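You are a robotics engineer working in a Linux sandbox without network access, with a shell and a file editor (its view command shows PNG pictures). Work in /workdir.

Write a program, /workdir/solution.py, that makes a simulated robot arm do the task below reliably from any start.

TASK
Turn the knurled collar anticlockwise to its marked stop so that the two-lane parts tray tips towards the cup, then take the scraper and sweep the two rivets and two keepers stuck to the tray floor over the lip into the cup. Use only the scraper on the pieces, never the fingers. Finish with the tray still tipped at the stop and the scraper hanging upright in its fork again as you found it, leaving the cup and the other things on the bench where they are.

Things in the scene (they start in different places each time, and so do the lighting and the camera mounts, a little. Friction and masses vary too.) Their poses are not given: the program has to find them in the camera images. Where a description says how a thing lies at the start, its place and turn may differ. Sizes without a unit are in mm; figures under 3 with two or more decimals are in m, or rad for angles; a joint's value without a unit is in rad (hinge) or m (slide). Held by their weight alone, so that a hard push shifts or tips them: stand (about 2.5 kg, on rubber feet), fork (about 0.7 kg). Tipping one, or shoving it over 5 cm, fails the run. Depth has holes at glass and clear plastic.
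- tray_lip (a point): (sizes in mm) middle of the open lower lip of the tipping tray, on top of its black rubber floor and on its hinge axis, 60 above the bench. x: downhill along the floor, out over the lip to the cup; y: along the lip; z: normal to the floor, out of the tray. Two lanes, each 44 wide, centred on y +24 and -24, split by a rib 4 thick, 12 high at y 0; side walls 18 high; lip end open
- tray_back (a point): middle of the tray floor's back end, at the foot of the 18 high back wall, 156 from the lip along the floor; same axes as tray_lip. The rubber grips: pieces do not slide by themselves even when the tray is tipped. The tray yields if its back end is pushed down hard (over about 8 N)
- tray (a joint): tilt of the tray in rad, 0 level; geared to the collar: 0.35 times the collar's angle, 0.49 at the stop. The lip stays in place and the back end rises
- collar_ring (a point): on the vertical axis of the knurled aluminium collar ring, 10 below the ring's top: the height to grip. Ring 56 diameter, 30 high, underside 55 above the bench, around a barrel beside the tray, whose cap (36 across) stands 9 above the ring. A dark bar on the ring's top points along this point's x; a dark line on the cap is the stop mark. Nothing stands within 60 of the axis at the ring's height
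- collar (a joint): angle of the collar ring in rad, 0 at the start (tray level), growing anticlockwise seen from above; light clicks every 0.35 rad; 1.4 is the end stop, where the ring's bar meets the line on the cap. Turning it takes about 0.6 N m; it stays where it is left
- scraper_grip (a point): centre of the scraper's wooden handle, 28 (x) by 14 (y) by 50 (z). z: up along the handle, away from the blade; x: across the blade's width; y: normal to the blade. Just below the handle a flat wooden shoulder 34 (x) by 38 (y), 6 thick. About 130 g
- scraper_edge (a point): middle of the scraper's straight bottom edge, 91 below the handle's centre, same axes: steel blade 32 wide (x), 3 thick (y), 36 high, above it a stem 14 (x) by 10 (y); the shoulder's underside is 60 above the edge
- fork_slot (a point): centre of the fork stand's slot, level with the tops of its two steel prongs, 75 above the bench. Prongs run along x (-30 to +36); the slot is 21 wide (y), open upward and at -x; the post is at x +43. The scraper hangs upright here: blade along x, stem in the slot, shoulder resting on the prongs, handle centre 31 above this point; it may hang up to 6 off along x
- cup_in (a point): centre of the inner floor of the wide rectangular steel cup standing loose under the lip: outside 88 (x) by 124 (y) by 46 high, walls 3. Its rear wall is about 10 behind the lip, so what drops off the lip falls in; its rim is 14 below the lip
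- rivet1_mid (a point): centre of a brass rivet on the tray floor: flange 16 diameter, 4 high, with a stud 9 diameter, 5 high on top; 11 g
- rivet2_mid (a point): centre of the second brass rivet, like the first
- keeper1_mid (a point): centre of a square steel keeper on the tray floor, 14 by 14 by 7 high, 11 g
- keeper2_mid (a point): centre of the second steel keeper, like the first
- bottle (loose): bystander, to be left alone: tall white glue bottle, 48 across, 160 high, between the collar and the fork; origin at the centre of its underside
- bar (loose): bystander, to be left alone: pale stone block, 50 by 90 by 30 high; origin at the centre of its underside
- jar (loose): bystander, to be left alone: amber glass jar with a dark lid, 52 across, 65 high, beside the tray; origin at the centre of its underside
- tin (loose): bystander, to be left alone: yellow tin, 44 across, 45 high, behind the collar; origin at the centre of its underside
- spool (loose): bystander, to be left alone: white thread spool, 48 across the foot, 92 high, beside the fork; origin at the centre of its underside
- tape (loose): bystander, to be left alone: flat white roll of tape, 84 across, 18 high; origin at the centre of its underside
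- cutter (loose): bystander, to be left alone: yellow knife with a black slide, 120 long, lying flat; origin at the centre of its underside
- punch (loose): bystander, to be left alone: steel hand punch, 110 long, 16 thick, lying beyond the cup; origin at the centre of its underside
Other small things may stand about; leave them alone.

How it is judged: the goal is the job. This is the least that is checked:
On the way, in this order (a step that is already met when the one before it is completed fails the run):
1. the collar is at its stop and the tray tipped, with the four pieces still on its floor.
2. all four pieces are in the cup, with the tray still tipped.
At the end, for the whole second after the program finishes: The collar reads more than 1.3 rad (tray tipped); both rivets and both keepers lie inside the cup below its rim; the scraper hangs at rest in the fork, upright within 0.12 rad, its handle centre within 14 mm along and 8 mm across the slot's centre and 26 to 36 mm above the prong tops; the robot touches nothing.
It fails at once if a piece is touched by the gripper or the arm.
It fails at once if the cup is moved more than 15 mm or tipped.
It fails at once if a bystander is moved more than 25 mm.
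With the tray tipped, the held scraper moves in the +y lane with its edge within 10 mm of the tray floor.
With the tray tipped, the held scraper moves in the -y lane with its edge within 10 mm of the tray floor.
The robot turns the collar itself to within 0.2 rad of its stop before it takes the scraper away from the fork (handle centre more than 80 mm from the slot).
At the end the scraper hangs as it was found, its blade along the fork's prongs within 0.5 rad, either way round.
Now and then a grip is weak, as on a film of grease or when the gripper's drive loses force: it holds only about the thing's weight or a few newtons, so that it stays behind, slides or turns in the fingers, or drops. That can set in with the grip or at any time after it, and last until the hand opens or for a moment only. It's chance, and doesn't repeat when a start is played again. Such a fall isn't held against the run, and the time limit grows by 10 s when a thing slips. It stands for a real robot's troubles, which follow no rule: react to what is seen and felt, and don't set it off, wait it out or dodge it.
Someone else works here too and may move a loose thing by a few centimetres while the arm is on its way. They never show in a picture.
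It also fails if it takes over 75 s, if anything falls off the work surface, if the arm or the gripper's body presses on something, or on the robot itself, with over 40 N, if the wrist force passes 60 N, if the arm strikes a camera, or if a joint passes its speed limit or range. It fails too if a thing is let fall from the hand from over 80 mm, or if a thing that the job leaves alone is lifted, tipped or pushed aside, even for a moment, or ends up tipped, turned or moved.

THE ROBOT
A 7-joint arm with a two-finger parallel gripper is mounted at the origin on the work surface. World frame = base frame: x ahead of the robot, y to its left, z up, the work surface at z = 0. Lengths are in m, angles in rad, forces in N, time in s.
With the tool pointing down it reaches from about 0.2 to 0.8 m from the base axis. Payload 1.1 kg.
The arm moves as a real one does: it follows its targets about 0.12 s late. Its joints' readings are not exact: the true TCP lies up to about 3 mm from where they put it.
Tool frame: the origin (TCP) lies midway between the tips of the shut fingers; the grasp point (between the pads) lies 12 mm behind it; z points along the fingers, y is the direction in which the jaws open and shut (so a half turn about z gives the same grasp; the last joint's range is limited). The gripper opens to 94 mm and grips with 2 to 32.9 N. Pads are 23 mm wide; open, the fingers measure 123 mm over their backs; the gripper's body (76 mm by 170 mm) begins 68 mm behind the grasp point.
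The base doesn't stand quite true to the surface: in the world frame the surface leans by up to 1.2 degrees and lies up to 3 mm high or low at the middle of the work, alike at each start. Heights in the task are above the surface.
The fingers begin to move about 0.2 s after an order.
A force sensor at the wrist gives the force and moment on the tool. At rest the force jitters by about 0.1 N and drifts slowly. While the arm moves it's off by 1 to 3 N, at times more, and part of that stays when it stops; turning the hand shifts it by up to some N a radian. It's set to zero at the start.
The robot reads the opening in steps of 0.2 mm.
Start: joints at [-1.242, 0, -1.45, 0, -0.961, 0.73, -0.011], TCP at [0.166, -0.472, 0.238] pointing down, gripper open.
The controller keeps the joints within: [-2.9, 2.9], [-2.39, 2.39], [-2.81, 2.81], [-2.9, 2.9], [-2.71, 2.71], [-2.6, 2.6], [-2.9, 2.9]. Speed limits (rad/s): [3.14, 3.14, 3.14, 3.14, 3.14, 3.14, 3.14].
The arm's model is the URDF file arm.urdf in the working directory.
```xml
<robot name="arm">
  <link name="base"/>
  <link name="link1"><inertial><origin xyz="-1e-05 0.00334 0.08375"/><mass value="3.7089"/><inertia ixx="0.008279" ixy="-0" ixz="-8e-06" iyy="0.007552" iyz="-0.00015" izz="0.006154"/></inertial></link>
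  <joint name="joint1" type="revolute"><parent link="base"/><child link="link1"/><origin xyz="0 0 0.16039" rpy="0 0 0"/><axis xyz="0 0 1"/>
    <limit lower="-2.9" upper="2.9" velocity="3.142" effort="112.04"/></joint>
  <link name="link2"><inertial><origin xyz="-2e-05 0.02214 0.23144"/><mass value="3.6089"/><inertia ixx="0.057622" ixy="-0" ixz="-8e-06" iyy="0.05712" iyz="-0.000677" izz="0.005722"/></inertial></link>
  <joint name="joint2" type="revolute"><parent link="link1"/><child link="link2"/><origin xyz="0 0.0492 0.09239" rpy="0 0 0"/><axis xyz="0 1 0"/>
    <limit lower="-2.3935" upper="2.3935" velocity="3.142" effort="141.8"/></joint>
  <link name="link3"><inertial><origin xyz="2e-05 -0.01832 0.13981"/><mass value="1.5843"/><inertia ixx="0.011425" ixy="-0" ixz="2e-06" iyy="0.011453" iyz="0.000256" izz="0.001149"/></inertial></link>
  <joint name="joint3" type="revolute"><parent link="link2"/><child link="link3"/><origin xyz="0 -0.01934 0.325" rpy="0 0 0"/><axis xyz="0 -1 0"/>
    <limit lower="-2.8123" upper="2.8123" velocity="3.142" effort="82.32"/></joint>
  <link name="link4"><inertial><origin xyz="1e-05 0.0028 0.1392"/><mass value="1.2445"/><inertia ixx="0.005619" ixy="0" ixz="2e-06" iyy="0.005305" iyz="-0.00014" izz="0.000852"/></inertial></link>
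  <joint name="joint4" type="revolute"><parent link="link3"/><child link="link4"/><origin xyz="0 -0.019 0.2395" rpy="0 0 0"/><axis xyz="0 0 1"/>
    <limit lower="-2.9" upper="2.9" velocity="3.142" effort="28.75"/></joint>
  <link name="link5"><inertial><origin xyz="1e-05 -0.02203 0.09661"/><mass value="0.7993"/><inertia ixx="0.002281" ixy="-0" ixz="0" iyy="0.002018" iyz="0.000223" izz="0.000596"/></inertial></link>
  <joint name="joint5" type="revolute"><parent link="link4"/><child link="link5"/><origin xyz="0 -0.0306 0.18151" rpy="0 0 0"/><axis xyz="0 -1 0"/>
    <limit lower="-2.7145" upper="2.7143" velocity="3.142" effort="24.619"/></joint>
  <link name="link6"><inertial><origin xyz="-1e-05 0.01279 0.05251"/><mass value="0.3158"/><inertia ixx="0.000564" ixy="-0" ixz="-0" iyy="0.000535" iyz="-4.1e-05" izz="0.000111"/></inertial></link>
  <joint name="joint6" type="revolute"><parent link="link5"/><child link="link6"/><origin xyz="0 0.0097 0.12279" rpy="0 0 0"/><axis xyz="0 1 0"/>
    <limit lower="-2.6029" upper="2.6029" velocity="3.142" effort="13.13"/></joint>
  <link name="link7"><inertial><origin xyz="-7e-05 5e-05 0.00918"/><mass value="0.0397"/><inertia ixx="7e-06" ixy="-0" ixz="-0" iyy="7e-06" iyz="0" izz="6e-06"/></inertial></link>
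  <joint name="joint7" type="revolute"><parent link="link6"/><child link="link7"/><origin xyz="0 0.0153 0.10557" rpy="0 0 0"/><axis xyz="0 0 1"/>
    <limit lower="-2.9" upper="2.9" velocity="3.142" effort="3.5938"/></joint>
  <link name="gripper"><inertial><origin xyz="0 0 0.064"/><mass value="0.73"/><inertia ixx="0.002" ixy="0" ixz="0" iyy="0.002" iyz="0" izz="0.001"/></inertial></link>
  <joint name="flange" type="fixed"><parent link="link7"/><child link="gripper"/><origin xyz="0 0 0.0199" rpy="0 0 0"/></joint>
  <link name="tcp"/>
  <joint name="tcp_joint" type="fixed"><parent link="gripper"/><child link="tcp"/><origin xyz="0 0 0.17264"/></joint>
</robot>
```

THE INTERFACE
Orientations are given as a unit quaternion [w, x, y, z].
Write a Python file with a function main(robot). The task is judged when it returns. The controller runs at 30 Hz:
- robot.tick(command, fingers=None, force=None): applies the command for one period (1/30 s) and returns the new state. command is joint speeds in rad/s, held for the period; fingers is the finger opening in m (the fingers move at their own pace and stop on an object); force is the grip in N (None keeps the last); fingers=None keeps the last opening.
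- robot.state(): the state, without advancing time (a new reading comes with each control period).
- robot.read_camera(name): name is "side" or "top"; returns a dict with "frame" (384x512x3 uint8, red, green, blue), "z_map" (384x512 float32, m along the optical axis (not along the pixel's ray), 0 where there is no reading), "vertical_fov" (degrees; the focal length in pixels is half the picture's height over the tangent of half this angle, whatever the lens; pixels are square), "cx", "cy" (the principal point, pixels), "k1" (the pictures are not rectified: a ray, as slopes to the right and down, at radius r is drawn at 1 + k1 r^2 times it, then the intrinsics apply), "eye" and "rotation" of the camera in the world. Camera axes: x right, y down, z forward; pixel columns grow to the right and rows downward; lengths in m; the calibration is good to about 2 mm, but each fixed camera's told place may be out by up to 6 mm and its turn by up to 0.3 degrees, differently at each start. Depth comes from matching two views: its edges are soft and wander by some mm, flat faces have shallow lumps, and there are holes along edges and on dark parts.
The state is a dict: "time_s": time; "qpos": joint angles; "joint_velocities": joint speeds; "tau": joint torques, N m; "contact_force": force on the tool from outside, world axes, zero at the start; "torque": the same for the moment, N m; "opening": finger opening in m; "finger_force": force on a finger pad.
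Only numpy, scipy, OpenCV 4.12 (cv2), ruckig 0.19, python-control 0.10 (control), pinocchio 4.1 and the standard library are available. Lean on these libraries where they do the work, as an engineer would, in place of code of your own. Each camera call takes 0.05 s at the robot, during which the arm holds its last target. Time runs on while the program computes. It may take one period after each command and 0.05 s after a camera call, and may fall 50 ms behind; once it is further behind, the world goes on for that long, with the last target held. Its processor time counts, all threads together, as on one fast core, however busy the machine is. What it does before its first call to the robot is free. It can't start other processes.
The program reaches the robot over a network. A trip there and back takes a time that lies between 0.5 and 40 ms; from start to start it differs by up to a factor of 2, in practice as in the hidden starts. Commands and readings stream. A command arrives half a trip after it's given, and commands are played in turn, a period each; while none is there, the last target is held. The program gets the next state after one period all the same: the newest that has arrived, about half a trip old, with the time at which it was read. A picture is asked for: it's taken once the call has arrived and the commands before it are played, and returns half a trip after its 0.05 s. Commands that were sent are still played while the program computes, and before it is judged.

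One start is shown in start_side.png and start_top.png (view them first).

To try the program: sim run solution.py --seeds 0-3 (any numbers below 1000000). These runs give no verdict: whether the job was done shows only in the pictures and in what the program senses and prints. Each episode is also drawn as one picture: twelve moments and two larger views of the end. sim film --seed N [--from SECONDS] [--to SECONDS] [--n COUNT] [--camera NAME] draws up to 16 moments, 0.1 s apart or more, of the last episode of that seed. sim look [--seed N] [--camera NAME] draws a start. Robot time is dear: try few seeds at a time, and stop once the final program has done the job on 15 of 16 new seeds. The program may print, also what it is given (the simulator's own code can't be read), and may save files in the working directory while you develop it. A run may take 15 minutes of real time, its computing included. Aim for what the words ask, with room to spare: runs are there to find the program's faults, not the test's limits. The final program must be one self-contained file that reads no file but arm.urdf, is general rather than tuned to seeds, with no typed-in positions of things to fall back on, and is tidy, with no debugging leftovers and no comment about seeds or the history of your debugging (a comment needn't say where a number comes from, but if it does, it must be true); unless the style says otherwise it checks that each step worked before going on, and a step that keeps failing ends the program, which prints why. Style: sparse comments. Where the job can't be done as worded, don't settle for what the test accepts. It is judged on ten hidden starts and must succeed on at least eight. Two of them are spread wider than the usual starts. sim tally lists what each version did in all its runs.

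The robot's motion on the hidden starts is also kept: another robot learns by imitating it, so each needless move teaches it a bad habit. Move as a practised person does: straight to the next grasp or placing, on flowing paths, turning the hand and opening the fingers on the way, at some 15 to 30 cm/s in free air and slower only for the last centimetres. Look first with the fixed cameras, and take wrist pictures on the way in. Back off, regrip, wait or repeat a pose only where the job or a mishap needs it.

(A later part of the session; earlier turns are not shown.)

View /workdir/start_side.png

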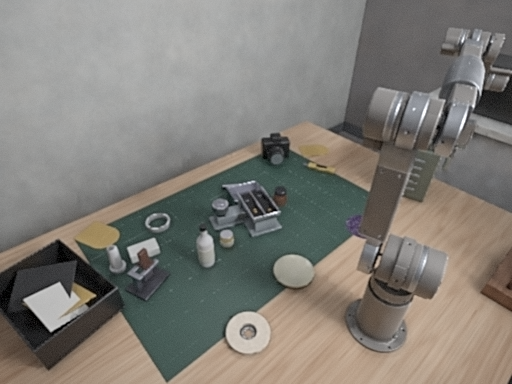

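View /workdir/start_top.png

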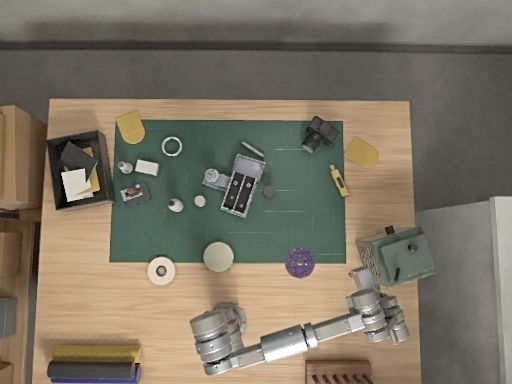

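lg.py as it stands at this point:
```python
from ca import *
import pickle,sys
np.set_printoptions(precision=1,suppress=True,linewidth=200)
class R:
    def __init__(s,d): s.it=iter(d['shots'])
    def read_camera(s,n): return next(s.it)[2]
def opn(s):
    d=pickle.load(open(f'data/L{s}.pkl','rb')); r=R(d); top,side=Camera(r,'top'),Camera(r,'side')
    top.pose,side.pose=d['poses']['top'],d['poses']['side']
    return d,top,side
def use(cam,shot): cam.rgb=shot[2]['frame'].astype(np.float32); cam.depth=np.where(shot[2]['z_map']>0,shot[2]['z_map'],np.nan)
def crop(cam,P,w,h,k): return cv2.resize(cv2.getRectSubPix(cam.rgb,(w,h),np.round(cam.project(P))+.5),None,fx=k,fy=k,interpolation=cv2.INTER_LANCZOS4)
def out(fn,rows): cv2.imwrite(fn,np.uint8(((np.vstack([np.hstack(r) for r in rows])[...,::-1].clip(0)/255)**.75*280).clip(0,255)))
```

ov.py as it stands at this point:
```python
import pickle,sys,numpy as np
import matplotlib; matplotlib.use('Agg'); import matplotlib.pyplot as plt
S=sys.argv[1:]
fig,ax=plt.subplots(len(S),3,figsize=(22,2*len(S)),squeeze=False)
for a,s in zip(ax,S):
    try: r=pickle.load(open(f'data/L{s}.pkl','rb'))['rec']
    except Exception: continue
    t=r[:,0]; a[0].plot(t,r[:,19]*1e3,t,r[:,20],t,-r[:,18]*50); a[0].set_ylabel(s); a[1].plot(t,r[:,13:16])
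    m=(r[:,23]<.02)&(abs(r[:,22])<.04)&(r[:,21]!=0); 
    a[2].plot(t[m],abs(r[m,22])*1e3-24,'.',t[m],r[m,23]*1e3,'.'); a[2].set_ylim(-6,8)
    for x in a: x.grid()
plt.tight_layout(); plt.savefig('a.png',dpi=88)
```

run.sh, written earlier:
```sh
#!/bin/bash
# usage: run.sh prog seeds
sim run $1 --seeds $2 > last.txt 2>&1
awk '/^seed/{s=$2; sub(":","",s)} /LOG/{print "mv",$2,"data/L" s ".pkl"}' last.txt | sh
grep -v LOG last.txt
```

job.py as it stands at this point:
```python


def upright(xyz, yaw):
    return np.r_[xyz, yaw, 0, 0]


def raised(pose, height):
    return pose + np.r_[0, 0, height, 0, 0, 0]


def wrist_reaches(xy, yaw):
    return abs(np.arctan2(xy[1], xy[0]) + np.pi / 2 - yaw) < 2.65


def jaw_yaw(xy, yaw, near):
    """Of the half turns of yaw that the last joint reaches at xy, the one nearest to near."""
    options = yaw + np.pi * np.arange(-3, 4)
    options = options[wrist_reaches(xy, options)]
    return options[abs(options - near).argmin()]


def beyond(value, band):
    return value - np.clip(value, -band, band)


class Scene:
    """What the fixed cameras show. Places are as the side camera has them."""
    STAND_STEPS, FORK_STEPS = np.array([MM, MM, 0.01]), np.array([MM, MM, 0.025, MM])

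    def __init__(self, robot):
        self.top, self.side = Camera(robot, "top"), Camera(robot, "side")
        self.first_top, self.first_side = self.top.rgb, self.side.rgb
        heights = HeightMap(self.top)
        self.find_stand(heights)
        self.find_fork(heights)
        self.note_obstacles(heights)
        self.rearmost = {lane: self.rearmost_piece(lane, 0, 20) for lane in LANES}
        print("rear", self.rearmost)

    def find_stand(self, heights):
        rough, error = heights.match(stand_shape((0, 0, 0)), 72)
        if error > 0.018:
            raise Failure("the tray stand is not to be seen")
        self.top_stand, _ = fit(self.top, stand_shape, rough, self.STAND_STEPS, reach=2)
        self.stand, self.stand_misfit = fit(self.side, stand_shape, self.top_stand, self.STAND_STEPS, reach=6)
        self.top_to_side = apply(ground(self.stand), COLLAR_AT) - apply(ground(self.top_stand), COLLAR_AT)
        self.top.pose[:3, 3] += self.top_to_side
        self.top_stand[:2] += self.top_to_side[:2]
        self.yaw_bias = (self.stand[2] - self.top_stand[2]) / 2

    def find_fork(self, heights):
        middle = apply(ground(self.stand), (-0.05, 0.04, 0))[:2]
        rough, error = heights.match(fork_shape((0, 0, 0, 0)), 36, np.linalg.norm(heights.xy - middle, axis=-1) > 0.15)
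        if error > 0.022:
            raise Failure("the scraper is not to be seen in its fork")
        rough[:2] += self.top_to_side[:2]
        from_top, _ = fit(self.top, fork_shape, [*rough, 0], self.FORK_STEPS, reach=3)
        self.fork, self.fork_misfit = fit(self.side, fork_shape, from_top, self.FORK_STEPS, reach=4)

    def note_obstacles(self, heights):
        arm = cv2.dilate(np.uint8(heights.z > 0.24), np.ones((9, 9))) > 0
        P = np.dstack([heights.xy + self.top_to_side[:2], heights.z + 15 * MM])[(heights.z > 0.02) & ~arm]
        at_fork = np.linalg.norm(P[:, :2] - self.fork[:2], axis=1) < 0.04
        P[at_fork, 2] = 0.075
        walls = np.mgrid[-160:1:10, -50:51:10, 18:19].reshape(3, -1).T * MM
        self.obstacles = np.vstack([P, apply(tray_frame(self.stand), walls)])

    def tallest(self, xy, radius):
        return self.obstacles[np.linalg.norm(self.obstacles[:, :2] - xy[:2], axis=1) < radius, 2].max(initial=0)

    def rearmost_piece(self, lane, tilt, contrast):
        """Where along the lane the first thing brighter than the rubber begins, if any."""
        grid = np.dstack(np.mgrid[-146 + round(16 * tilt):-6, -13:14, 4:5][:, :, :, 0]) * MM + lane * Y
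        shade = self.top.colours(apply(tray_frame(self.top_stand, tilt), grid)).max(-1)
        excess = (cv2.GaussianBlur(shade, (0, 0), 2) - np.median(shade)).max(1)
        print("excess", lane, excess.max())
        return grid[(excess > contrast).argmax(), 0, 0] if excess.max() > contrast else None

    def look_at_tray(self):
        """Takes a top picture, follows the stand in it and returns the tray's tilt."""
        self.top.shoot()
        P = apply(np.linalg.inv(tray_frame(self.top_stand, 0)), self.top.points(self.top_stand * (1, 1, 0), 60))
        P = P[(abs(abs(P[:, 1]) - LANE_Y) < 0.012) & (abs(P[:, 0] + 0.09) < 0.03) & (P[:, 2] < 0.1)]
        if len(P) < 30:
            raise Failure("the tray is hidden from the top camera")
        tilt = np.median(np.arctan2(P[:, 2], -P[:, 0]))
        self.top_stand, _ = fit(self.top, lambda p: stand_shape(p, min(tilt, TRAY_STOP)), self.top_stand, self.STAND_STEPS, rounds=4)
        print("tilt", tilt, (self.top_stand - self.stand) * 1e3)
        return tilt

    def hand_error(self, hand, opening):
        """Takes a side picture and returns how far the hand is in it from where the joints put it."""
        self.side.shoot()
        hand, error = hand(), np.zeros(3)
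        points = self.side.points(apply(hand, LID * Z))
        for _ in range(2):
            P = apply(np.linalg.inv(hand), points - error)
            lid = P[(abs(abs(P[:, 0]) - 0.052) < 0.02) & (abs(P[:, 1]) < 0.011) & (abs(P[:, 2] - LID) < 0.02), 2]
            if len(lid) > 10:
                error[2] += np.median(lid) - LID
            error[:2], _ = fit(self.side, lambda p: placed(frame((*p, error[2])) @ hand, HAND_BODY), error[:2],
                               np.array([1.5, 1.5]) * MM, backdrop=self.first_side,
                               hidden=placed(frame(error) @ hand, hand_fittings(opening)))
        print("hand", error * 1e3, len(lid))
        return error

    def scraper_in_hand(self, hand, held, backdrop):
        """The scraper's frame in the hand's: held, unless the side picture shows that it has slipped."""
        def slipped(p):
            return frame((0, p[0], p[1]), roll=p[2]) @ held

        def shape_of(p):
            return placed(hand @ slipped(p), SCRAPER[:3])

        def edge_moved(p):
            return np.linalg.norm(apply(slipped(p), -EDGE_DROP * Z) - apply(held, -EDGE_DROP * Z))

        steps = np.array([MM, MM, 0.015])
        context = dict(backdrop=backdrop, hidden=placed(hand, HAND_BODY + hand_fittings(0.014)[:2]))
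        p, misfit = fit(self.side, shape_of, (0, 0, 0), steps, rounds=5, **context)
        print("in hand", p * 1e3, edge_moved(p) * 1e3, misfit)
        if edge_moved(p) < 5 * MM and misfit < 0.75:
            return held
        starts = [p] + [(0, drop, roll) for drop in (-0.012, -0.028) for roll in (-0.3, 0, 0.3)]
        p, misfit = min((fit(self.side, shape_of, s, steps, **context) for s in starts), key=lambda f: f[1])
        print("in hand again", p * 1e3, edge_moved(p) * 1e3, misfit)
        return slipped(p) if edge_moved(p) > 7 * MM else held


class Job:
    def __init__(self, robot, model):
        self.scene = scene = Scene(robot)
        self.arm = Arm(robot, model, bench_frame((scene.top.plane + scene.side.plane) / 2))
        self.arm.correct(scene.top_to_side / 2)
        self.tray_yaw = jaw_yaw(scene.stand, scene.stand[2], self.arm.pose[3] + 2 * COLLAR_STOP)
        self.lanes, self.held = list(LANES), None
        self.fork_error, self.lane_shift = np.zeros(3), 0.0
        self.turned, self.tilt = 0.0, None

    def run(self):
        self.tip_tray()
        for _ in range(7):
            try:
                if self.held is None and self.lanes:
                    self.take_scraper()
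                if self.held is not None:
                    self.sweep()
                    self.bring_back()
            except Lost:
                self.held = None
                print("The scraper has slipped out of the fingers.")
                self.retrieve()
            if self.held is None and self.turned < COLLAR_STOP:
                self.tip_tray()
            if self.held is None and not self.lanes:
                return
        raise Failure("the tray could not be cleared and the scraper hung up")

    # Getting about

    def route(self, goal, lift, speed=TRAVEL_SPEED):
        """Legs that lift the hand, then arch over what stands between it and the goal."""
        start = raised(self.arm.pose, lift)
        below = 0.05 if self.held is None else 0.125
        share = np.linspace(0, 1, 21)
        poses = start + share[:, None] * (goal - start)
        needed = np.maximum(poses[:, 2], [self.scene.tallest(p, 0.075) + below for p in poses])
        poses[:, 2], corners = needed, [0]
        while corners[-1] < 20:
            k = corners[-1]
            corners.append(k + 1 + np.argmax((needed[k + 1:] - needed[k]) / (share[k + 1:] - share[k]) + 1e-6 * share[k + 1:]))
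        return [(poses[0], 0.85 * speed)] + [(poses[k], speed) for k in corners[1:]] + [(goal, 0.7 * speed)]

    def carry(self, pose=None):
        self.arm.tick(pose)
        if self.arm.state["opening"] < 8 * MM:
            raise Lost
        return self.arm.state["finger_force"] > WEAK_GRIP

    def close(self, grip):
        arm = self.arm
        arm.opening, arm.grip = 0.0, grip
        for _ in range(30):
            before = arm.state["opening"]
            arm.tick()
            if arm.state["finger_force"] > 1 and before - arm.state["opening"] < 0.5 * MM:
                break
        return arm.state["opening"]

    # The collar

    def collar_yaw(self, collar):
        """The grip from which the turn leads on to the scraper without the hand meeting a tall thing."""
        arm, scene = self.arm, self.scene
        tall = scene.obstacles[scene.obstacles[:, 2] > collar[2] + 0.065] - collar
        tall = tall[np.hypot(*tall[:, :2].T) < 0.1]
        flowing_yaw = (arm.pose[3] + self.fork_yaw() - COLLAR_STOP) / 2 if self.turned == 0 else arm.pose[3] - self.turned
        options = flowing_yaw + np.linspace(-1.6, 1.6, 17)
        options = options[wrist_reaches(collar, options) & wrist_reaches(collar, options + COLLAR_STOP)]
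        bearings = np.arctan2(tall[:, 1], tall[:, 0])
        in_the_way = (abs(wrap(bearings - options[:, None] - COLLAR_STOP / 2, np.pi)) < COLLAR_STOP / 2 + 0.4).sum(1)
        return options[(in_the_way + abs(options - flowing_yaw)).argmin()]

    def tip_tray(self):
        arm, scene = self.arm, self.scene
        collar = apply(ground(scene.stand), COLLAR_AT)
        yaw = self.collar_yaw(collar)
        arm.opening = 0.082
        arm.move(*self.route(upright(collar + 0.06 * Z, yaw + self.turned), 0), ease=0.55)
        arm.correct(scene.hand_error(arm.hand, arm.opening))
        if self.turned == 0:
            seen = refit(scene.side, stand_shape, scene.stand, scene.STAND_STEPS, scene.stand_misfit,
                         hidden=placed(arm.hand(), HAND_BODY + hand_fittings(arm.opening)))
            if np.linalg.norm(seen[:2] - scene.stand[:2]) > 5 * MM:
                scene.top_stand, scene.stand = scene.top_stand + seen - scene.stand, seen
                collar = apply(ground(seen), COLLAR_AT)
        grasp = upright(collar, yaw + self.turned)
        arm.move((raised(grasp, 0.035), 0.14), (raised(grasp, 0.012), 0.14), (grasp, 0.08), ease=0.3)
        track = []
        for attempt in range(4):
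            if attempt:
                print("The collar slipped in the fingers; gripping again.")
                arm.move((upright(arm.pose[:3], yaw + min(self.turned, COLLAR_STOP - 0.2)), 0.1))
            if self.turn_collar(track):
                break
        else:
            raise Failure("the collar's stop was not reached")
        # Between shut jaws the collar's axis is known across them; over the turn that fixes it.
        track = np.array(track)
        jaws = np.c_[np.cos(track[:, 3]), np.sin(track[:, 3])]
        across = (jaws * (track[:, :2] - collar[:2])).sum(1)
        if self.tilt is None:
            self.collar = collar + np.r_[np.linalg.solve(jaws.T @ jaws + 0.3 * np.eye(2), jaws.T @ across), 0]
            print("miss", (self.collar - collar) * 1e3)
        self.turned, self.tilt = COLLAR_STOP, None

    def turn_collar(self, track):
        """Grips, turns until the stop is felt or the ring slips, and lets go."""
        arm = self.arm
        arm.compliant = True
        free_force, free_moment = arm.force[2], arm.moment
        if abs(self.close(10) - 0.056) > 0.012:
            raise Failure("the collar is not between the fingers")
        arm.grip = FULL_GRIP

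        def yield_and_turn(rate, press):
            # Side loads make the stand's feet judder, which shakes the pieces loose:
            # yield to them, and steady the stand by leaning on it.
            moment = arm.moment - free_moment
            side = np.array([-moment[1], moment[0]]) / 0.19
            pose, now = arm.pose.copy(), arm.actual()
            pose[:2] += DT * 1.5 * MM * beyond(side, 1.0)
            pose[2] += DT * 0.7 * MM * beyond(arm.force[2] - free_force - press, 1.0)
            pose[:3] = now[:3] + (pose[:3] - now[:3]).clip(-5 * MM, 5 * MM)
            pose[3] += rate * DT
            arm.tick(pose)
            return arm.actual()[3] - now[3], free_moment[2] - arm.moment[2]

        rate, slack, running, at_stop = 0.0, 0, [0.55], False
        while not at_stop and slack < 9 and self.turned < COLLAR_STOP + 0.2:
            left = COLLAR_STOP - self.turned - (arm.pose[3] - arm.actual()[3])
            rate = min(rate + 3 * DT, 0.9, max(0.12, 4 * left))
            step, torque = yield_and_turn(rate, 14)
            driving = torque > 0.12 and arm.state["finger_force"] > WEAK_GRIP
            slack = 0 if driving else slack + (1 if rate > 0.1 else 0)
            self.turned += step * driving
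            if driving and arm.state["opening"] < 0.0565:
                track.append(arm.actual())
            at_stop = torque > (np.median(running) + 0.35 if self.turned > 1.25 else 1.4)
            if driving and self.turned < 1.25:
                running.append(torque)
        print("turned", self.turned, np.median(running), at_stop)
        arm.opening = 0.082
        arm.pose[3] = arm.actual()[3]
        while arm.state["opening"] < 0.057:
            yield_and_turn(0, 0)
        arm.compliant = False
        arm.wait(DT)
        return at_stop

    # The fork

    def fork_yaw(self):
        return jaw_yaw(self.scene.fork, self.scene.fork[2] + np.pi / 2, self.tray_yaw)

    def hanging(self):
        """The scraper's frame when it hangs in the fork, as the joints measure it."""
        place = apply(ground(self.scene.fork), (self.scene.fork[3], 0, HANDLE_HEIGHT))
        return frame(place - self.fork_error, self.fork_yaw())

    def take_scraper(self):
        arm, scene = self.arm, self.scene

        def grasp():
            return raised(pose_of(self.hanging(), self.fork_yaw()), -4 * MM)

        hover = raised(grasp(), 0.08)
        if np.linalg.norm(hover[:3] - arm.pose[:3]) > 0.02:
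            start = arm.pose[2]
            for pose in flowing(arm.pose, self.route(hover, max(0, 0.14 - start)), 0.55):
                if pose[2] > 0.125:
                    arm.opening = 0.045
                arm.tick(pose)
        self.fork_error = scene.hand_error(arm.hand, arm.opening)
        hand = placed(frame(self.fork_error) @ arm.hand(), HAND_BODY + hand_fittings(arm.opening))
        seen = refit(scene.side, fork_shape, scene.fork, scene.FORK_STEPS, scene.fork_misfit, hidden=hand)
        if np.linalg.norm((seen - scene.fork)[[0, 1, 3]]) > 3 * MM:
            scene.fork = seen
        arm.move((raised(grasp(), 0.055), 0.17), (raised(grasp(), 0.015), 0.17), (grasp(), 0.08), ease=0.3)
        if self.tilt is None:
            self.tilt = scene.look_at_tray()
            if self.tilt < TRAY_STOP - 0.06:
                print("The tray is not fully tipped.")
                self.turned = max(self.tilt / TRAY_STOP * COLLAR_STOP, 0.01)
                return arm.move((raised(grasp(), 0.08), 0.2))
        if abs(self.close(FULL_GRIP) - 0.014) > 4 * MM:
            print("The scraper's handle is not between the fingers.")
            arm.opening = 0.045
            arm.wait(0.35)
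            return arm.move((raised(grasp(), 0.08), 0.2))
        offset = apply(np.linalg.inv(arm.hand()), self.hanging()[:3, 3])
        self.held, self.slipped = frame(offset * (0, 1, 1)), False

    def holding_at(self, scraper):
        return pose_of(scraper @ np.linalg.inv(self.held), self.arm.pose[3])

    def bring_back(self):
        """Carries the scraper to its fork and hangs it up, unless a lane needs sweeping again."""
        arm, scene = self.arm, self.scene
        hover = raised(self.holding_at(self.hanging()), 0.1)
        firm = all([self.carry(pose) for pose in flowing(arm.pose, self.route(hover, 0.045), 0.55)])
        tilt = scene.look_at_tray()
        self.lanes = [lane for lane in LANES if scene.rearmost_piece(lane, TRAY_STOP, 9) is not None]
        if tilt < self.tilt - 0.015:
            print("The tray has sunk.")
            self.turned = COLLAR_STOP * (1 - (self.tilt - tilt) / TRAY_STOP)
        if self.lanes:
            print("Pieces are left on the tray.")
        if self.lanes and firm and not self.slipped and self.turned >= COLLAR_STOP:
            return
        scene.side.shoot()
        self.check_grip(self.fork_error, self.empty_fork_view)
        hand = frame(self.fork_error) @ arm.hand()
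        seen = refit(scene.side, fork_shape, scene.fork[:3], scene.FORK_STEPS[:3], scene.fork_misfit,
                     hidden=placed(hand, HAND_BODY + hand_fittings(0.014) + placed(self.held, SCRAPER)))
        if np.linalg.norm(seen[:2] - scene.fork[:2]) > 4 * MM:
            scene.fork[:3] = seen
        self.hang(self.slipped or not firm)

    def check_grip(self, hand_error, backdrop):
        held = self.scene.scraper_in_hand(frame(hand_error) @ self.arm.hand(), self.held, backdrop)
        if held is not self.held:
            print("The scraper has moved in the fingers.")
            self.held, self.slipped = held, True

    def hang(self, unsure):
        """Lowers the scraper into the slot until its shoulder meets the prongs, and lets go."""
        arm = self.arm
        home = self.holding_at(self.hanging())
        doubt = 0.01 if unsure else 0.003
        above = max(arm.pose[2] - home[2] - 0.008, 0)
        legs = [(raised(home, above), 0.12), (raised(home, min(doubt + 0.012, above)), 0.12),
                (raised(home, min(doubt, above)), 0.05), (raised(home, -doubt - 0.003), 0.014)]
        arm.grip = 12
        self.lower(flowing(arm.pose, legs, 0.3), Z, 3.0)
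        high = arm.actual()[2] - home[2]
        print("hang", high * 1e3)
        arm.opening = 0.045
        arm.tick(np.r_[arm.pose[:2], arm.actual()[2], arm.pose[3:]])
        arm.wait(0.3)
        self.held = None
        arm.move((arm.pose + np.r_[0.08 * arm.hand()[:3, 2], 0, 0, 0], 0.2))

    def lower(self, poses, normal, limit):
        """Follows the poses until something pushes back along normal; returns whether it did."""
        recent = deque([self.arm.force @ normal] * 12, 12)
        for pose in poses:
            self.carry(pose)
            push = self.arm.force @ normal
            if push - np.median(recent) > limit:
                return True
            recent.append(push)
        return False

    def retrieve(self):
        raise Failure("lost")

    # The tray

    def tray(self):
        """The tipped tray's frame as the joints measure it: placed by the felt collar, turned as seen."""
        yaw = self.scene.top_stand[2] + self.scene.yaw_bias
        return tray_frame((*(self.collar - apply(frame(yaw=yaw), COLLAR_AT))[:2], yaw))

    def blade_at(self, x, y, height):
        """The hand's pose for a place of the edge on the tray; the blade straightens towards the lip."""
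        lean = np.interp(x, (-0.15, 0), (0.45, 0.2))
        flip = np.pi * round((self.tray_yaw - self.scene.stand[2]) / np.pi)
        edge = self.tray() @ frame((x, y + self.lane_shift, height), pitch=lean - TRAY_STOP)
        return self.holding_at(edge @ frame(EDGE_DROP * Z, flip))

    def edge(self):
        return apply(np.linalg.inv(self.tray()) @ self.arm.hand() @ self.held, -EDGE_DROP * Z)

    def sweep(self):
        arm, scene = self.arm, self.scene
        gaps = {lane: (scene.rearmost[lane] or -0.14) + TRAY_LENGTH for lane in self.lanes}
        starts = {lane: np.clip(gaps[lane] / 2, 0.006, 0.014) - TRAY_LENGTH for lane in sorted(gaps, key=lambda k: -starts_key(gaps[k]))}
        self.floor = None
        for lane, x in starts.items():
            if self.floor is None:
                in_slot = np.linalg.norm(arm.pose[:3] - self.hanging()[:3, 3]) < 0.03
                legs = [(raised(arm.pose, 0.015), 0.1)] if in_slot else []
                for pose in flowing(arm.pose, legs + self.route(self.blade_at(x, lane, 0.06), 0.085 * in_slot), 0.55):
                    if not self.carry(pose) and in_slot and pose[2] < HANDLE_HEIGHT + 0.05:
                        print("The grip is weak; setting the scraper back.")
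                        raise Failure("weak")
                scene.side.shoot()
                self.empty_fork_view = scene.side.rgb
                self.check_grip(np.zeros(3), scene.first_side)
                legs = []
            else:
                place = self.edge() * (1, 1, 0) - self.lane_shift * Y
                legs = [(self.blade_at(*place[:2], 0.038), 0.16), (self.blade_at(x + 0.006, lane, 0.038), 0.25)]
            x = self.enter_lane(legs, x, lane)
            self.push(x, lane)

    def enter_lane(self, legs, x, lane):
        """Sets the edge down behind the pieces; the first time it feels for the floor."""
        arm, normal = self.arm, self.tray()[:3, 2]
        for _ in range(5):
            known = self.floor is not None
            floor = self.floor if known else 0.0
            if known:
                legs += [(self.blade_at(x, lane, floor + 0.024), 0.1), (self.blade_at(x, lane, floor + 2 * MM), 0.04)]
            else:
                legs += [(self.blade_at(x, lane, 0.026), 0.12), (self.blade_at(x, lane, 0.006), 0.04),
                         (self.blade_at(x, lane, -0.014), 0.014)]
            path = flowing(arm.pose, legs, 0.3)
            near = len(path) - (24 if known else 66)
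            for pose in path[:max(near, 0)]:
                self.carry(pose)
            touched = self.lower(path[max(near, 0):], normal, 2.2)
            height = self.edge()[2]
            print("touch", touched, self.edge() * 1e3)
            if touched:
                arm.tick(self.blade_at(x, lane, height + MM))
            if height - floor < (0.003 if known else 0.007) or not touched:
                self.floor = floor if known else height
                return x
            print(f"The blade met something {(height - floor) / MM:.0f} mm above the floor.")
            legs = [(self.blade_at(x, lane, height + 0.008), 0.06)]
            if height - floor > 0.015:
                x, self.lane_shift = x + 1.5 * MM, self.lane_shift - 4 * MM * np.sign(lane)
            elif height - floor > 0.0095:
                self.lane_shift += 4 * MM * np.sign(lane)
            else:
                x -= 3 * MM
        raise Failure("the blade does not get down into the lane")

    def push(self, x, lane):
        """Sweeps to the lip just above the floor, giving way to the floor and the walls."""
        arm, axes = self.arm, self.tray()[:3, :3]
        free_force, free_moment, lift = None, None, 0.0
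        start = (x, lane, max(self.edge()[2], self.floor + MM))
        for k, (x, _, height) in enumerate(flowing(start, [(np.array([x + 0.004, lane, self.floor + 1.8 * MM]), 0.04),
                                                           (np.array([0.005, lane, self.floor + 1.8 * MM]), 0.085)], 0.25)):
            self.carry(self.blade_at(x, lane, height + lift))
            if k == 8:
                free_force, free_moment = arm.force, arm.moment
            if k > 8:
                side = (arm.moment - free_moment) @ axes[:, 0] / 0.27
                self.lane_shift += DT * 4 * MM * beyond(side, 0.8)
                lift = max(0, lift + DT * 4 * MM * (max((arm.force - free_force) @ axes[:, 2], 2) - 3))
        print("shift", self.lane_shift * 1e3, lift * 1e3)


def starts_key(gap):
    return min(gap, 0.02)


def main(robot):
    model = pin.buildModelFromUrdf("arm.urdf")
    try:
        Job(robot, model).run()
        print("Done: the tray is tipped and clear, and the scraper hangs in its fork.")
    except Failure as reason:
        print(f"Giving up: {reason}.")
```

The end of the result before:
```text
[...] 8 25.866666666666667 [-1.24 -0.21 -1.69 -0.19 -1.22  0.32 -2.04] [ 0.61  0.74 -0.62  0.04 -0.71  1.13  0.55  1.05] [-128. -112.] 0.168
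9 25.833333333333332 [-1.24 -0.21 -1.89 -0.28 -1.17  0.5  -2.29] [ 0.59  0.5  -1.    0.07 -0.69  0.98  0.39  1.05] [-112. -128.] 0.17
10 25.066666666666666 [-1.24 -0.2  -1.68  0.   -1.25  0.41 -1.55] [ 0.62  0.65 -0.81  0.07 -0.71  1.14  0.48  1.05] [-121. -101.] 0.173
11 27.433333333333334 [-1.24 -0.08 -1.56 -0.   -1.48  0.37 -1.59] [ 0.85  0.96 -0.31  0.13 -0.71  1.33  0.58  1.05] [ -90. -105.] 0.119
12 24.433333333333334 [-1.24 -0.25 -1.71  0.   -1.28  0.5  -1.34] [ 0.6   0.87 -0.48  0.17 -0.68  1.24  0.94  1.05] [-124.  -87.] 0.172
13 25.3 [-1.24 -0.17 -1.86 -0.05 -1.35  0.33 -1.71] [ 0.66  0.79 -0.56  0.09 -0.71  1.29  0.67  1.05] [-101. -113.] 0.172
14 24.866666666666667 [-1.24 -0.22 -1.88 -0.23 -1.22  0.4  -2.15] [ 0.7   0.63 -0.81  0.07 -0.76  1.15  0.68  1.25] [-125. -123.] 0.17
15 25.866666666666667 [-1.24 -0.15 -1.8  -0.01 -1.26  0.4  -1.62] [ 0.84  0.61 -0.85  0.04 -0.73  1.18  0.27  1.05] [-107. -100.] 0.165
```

```bash
cd /workdir; sed -i 's/below = 0.05 if self.held is None else 0.125/below = 0.045 if self.held is None else 0.115/' job.py; cat > tr.py <<'E'
from lg import *
rows=[]
for s in sys.argv[1:]:
    try: d,top,side=opn(s)
    except Exception: continue
    c=apply(ground(d['job']['stand']),(-.04,.02,.06)); T=[x for x in d['shots'][4:] if x[0]=='top']; S=[x for x in d['shots'][4:] if x[0]=='side']; row=[]
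    for t in (T[0],T[-1]): use(top,t); row.append(crop(top,c,64,70,3.5))
    row[0]=cv2.putText(row[0].copy(),s,(3,20),0,.7,(255,255,0),2); rows.append(np.hstack(row))
rows+=[0*rows[0]]*(-len(rows)%4)
out('b.png',[rows[i:i+4] for i in range(0,len(rows),4)])
E
cat core.py armx.py job.py logx.py dev.py > exp.py; cat core.py armx.py > ca.py; (./run.sh exp.py 5-6; ./run.sh exp.py 8-12) | grep -v drawn; python ov.py 5 6 8 9 10 11 12; python tr.py 5 6 8 9 10 11 12
```

View /workdir/a.png

View /workdir/b.png

```text
seed 5: stopped at 75.00 s: out of time (75.0 s, 0.49 s of it while the program computed)
  peaks (forces smoothed over 0.04 s; joint_speed as a share of its limit): {'wrist_N': 21.5, 'joint_speed': 0.3}
  printed:
    excess 0.024 116.05028
    excess -0.024 63.037758
    rear {0.024: np.float64(-0.099), -0.024: np.float64(-0.105)}
    hand [ 3.495 -3.117 -4.841] 51
    refit [-0.004  0.725  5.066] 0.624698 0.595464
    turned 1.4143910364075027 0.5839601929951542 True
    miss [ 2.517 -3.231  0.   ]
    hand [-4.424  5.894  0.637] 131
    refit [-0.141 -0.101  0.526  0.08 ] 0.5267946 0.5926292
    tilt 0.4962825150721168 [-1.755 -0.415 -9.869]
    in hand [ -1.077   0.553 -25.603] 3.367592903726272 0.30463412
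    touch True [-141.806   24.072   -0.232]
    shift 0.0 0.0
    touch False [-142.046  -23.939    2.852]
    shift 0.0 0.0
    tilt 0.48827205975680565 [ -1.655  -0.342 -10.806]
    excess 0.024 9.754414
    excess -0.024 10.595596
    Pieces are left on the tray.
    in hand [ -1.351   0.638 -21.486] 3.2968790275062045 0.3370136
    touch True [-141.81    23.398   -0.227]
    shift 0.0 0.0
    touch False [-142.061  -23.985    2.872]
    shift 0.0 0.0
    tilt 0.503370323121905 [ -1.716  -0.279 -10.946]
    excess 0.024 7.8950157
    excess -0.024 12.270424
    Pieces are left on the tray.
    in hand [ -1.061   1.052 -25.47 ] 3.4604653084598858 0.3776424
    touch True [-141.773  -23.978   -0.098]
    shift 0.0 0.0
    tilt 0.4868119171364531 [ -1.464  -0.319 -10.197]
    excess 0.024 9.61348
    excess -0.024 11.777851
    Pieces are left on the tray.
    in hand [ -1.794   1.181 -13.191] 3.1774501345125694 0.31567362
    touch True [-141.809   23.555   -0.265]
    shift 0.0 0.0
    touch False [-142.064  -24.009    2.848]
    shift 0.0 0.0
    tilt 0.4967172078264178 [ -1.712  -0.362 -11.098]
    excess 0.024 7.6339226
    excess -0.024 11.649628
    Pieces are left on the tray.
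    in hand [ -1.859   1.001 -18.577] 3.628526681849387 0.3752968
    touch True [-141.783  -23.98    -0.094]
    shift 0.0 0.0
    tilt 0.48854470043929316 [ -1.631  -0.301 -11.117]
    excess 0.024 8.05238
    excess -0.024 10.829567
    Pieces are left on the tray.
    in hand [ -1.088   1.036 -29.929] 3.857791372123375 0.32494375
    touch True [-141.774  -23.974   -0.101]
    shift 0.0 0.0
seed 6: ran (29.69 s, 0.55 s of it while the program computed)
  peaks (forces smoothed over 0.04 s; joint_speed as a share of its limit): {'wrist_N': 24.02, 'joint_speed': 0.29}
  printed:
    excess 0.024 79.47202
    excess -0.024 93.57851
    rear {0.024: np.float64(-0.099), -0.024: np.float64(-0.14200000000000002)}
    hand [ 0.076 -0.54   2.43 ] 76
    refit [-0.909  0.312 -2.279] 0.7558245 0.6775851
    turned 1.4143158938741531 0.418969128464239 True
    miss [0.078 0.71  0.   ]
    hand [-0.762  1.318  0.123] 162
    refit [ 0.192  0.136  1.833 -0.065] 0.3649351 0.34478506
    tilt 0.4786338307308755 [ 0.179  0.506 11.722]
    in hand [ 0.196  3.279 18.497] 3.766633266674749 0.41207755
    touch True [-141.836   23.845   -2.669]
    shift 0.0 0.0
    touch False [-149.328  -24.698    0.237]
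    shift 0.0 0.0
    tilt 0.46510359750813046 [ 1.021  1.011 18.574]
    excess 0.024 7.6687393
    excess -0.024 5.682247
    in hand [  2.696   2.399 -12.403] 2.891353243301814 0.2575057
    refit [ 0.292 -0.26  -5.12 ] 0.25629607 0.34478506
    hang 0.08902309307762257
    Done: the tray is tipped and clear, and the scraper hangs in its fork.
2 run
seed 8: ran (12.6 s, 0.53 s of it while the program computed)
  peaks (forces smoothed over 0.04 s; joint_speed as a share of its limit): {'wrist_N': 21.6, 'joint_speed': 0.3}
  printed:
    excess 0.024 107.76068
    excess -0.024 108.17941
    rear {0.024: np.float64(-0.128), -0.024: np.float64(-0.112)}
    hand [-1.508 -4.315  1.799] 88
    refit [0.589 1.053 8.92 ] 0.7418449 0.72317153
    turned 1.4121224772389662 0.5107941137022423 True
    miss [ 2.062 -1.826  0.   ]
    hand [-1.994 -0.988 -0.513] 87
    refit [ 1.202 -0.454 13.26  -0.105] 0.35768792 0.3666275
    tilt 0.4777533565555567 [0.277 0.711 0.581]
    The grip is weak; setting the scraper back.
    Giving up: weak.
seed 9: ran (33.16 s, 0.73 s of it while the program computed)
  peaks (forces smoothed over 0.04 s; joint_speed as a share of its limit): {'wrist_N': 19.92, 'joint_speed': 0.3}
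  printed:
    excess 0.024 94.129364
    excess -0.024 121.40254
    rear {0.024: np.float64(-0.112), -0.024: np.float64(-0.128)}
    hand [ 5.067  3.83  -2.818] 84
    refit [0.398 0.971 4.334] 0.6737268 0.66156155
    turned 1.41253772721909 0.496817607523553 True
    miss [ 2.657 -3.539  0.   ]
    hand [-5.719  1.355  0.378] 109
    refit [ 0.968 -0.476 12.646  0.004] 0.5420439 0.470545
    tilt 0.4915243103745738 [-0.424 -0.759  0.228]
    in hand [  0.386   0.825 -66.22 ] 5.49957386424398 0.39654034
    in hand again [  0.731   0.684 -75.653] 5.958565612959228 0.39609218
    touch True [-141.702   23.897    0.263]
    shift 0.0 0.0
    touch False [-142.162  -24.14     2.909]
    shift 0.0 0.0
    tilt 0.45979109058669565 [0.173 0.007 6.663]
    excess 0.024 8.980904
    excess -0.024 6.847763
    The tray has sunk.
    in hand [0.13  1.285 0.783] 1.3010334080617754 0.5357622
    refit [-0.172  0.025  4.897] 0.37059298 0.470545
    hang 0.034961386322016064
    hand [-0.535  0.597 -0.801] 79
    turned 1.3252800204494484 0.55 True
    Done: the tray is tipped and clear, and the scraper hangs in its fork.
seed 10: ran (28.27 s, 0.52 s of it while the program computed)
  peaks (forces smoothed over 0.04 s; joint_speed as a share of its limit): {'wrist_N': 20.9, 'joint_speed': 0.29}
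  printed:
    excess 0.024 97.8295
    excess -0.024 93.58699
    rear {0.024: np.float64(-0.121), -0.024: np.float64(-0.101)}
    hand [-2.626  3.095 -1.354] 135
    refit [0.003 0.669 1.329] 0.50584304 0.46255976
    turned 1.4309059843085807 0.514757347494058 True
    miss [-2.102  0.004  0.   ]
    hand [ 4.52  -0.25   1.431] 168
    refit [ 0.241 -0.613 -6.99   1.417] 0.35344407 0.40404382
    tilt 0.5015620283280564 [ -1.863  -0.296 -12.637]
    in hand [ 1.05   4.299 -2.689] 4.375621106251976 0.21304487
    touch True [-141.796   23.94    -0.33 ]
    shift 0.0 0.0
    touch False [-142.04   -23.806    2.752]
    shift 0.0 0.0
    tilt 0.49940664455147543 [ -1.776  -0.215 -12.458]
    excess 0.024 4.470707
    excess -0.024 7.7468414
    in hand [-0.091 -2.076 17.214] 2.5017305821560134 0.4078118
    refit [  2.576  -1.832 -17.061] 0.2689075 0.40404382
    hang 0.03965635431965597
    Done: the tray is tipped and clear, and the scraper hangs in its fork.
seed 11: ran (30.45 s, 0.48 s of it while the program computed)
  peaks (forces smoothed over 0.04 s; joint_speed as a share of its limit): {'wrist_N': 19.33, 'joint_speed': 0.29}
  printed:
    excess 0.024 113.82179
    excess -0.024 113.27254
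    rear {0.024: np.float64(-0.09), -0.024: np.float64(-0.105)}
    hand [-3.029  1.633  3.073] 83
    refit [ 0.137 -0.092  0.514] 0.6656299 0.5382188
    turned 1.4114316720986988 0.4963377170829518 True
    miss [-0.651  0.718  0.   ]
    hand [ 0.596 -0.909  0.428] 174
    refit [ 0.117  0.568 -1.897 -0.168] 0.6955039 0.61263305
    tilt 0.5043645228858677 [-0.848  0.019 -6.601]
    in hand [  0.727   3.498 -19.82 ] 3.646785344428901 0.47200242
    touch True [-141.764   22.896   -1.058]
    shift 0.0 0.0
    touch False [-142.064  -24.001    2.284]
    shift 0.0 0.0
    tilt 0.49347641776155926 [-0.961  0.045 -7.379]
    excess 0.024 7.713642
    excess -0.024 6.2984505
    in hand [-0.465 -0.147  0.926] 0.4112334004475526 0.20759852
    refit [-0.3    0.004 -4.787] 0.60686165 0.61263305
    hang 0.040782082433979405
    Done: the tray is tipped and clear, and the scraper hangs in its fork.
seed 12: ran (27.24 s, 0.58 s of it while the program computed)
  peaks (forces smoothed over 0.04 s; joint_speed as a share of its limit): {'wrist_N': 20.42, 'joint_speed': 0.3}
  printed:
    excess 0.024 87.4684
    excess -0.024 114.569916
    rear {0.024: np.float64(-0.124), -0.024: np.float64(-0.08700000000000001)}
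    hand [0.543 2.269 3.536] 75
    refit [-0.192  0.346 -0.51 ] 0.60762155 0.60987926
    turned 1.4135891700612226 0.5010113103979468 True
    miss [ 1.969 -4.441  0.   ]
    hand [ 0.078  3.053 -1.321] 87
    refit [ 0.006  0.004  0.982 -0.247] 0.5056972 0.52059525
    tilt 0.4899784374533639 [ -1.409  -0.21  -15.274]
    in hand [ -5.187  -0.918 -12.385] 6.3397111612098485 0.23054332
    in hand again [ -5.073  -0.957 -14.393] 6.406622346035655 0.22965889
    touch True [-141.805   24.124    1.179]
    shift 0.0 0.0
    touch False [-141.753  -24.917    4.676]
    shift 0.0 0.0
    tilt 0.48813827736299725 [ -1.332  -0.294 -14.897]
    excess 0.024 4.7442093
    excess -0.024 7.4369545
    in hand [-0.189 -0.413  1.81 ] 0.41408318986106574 0.4149668
    refit [ -0.28   -0.312 -10.867] 0.49490738 0.52059525
    hang 0.08482327226733144
    Done: the tray is tipped and clear, and the scraper hangs in its fork.
5 run
```

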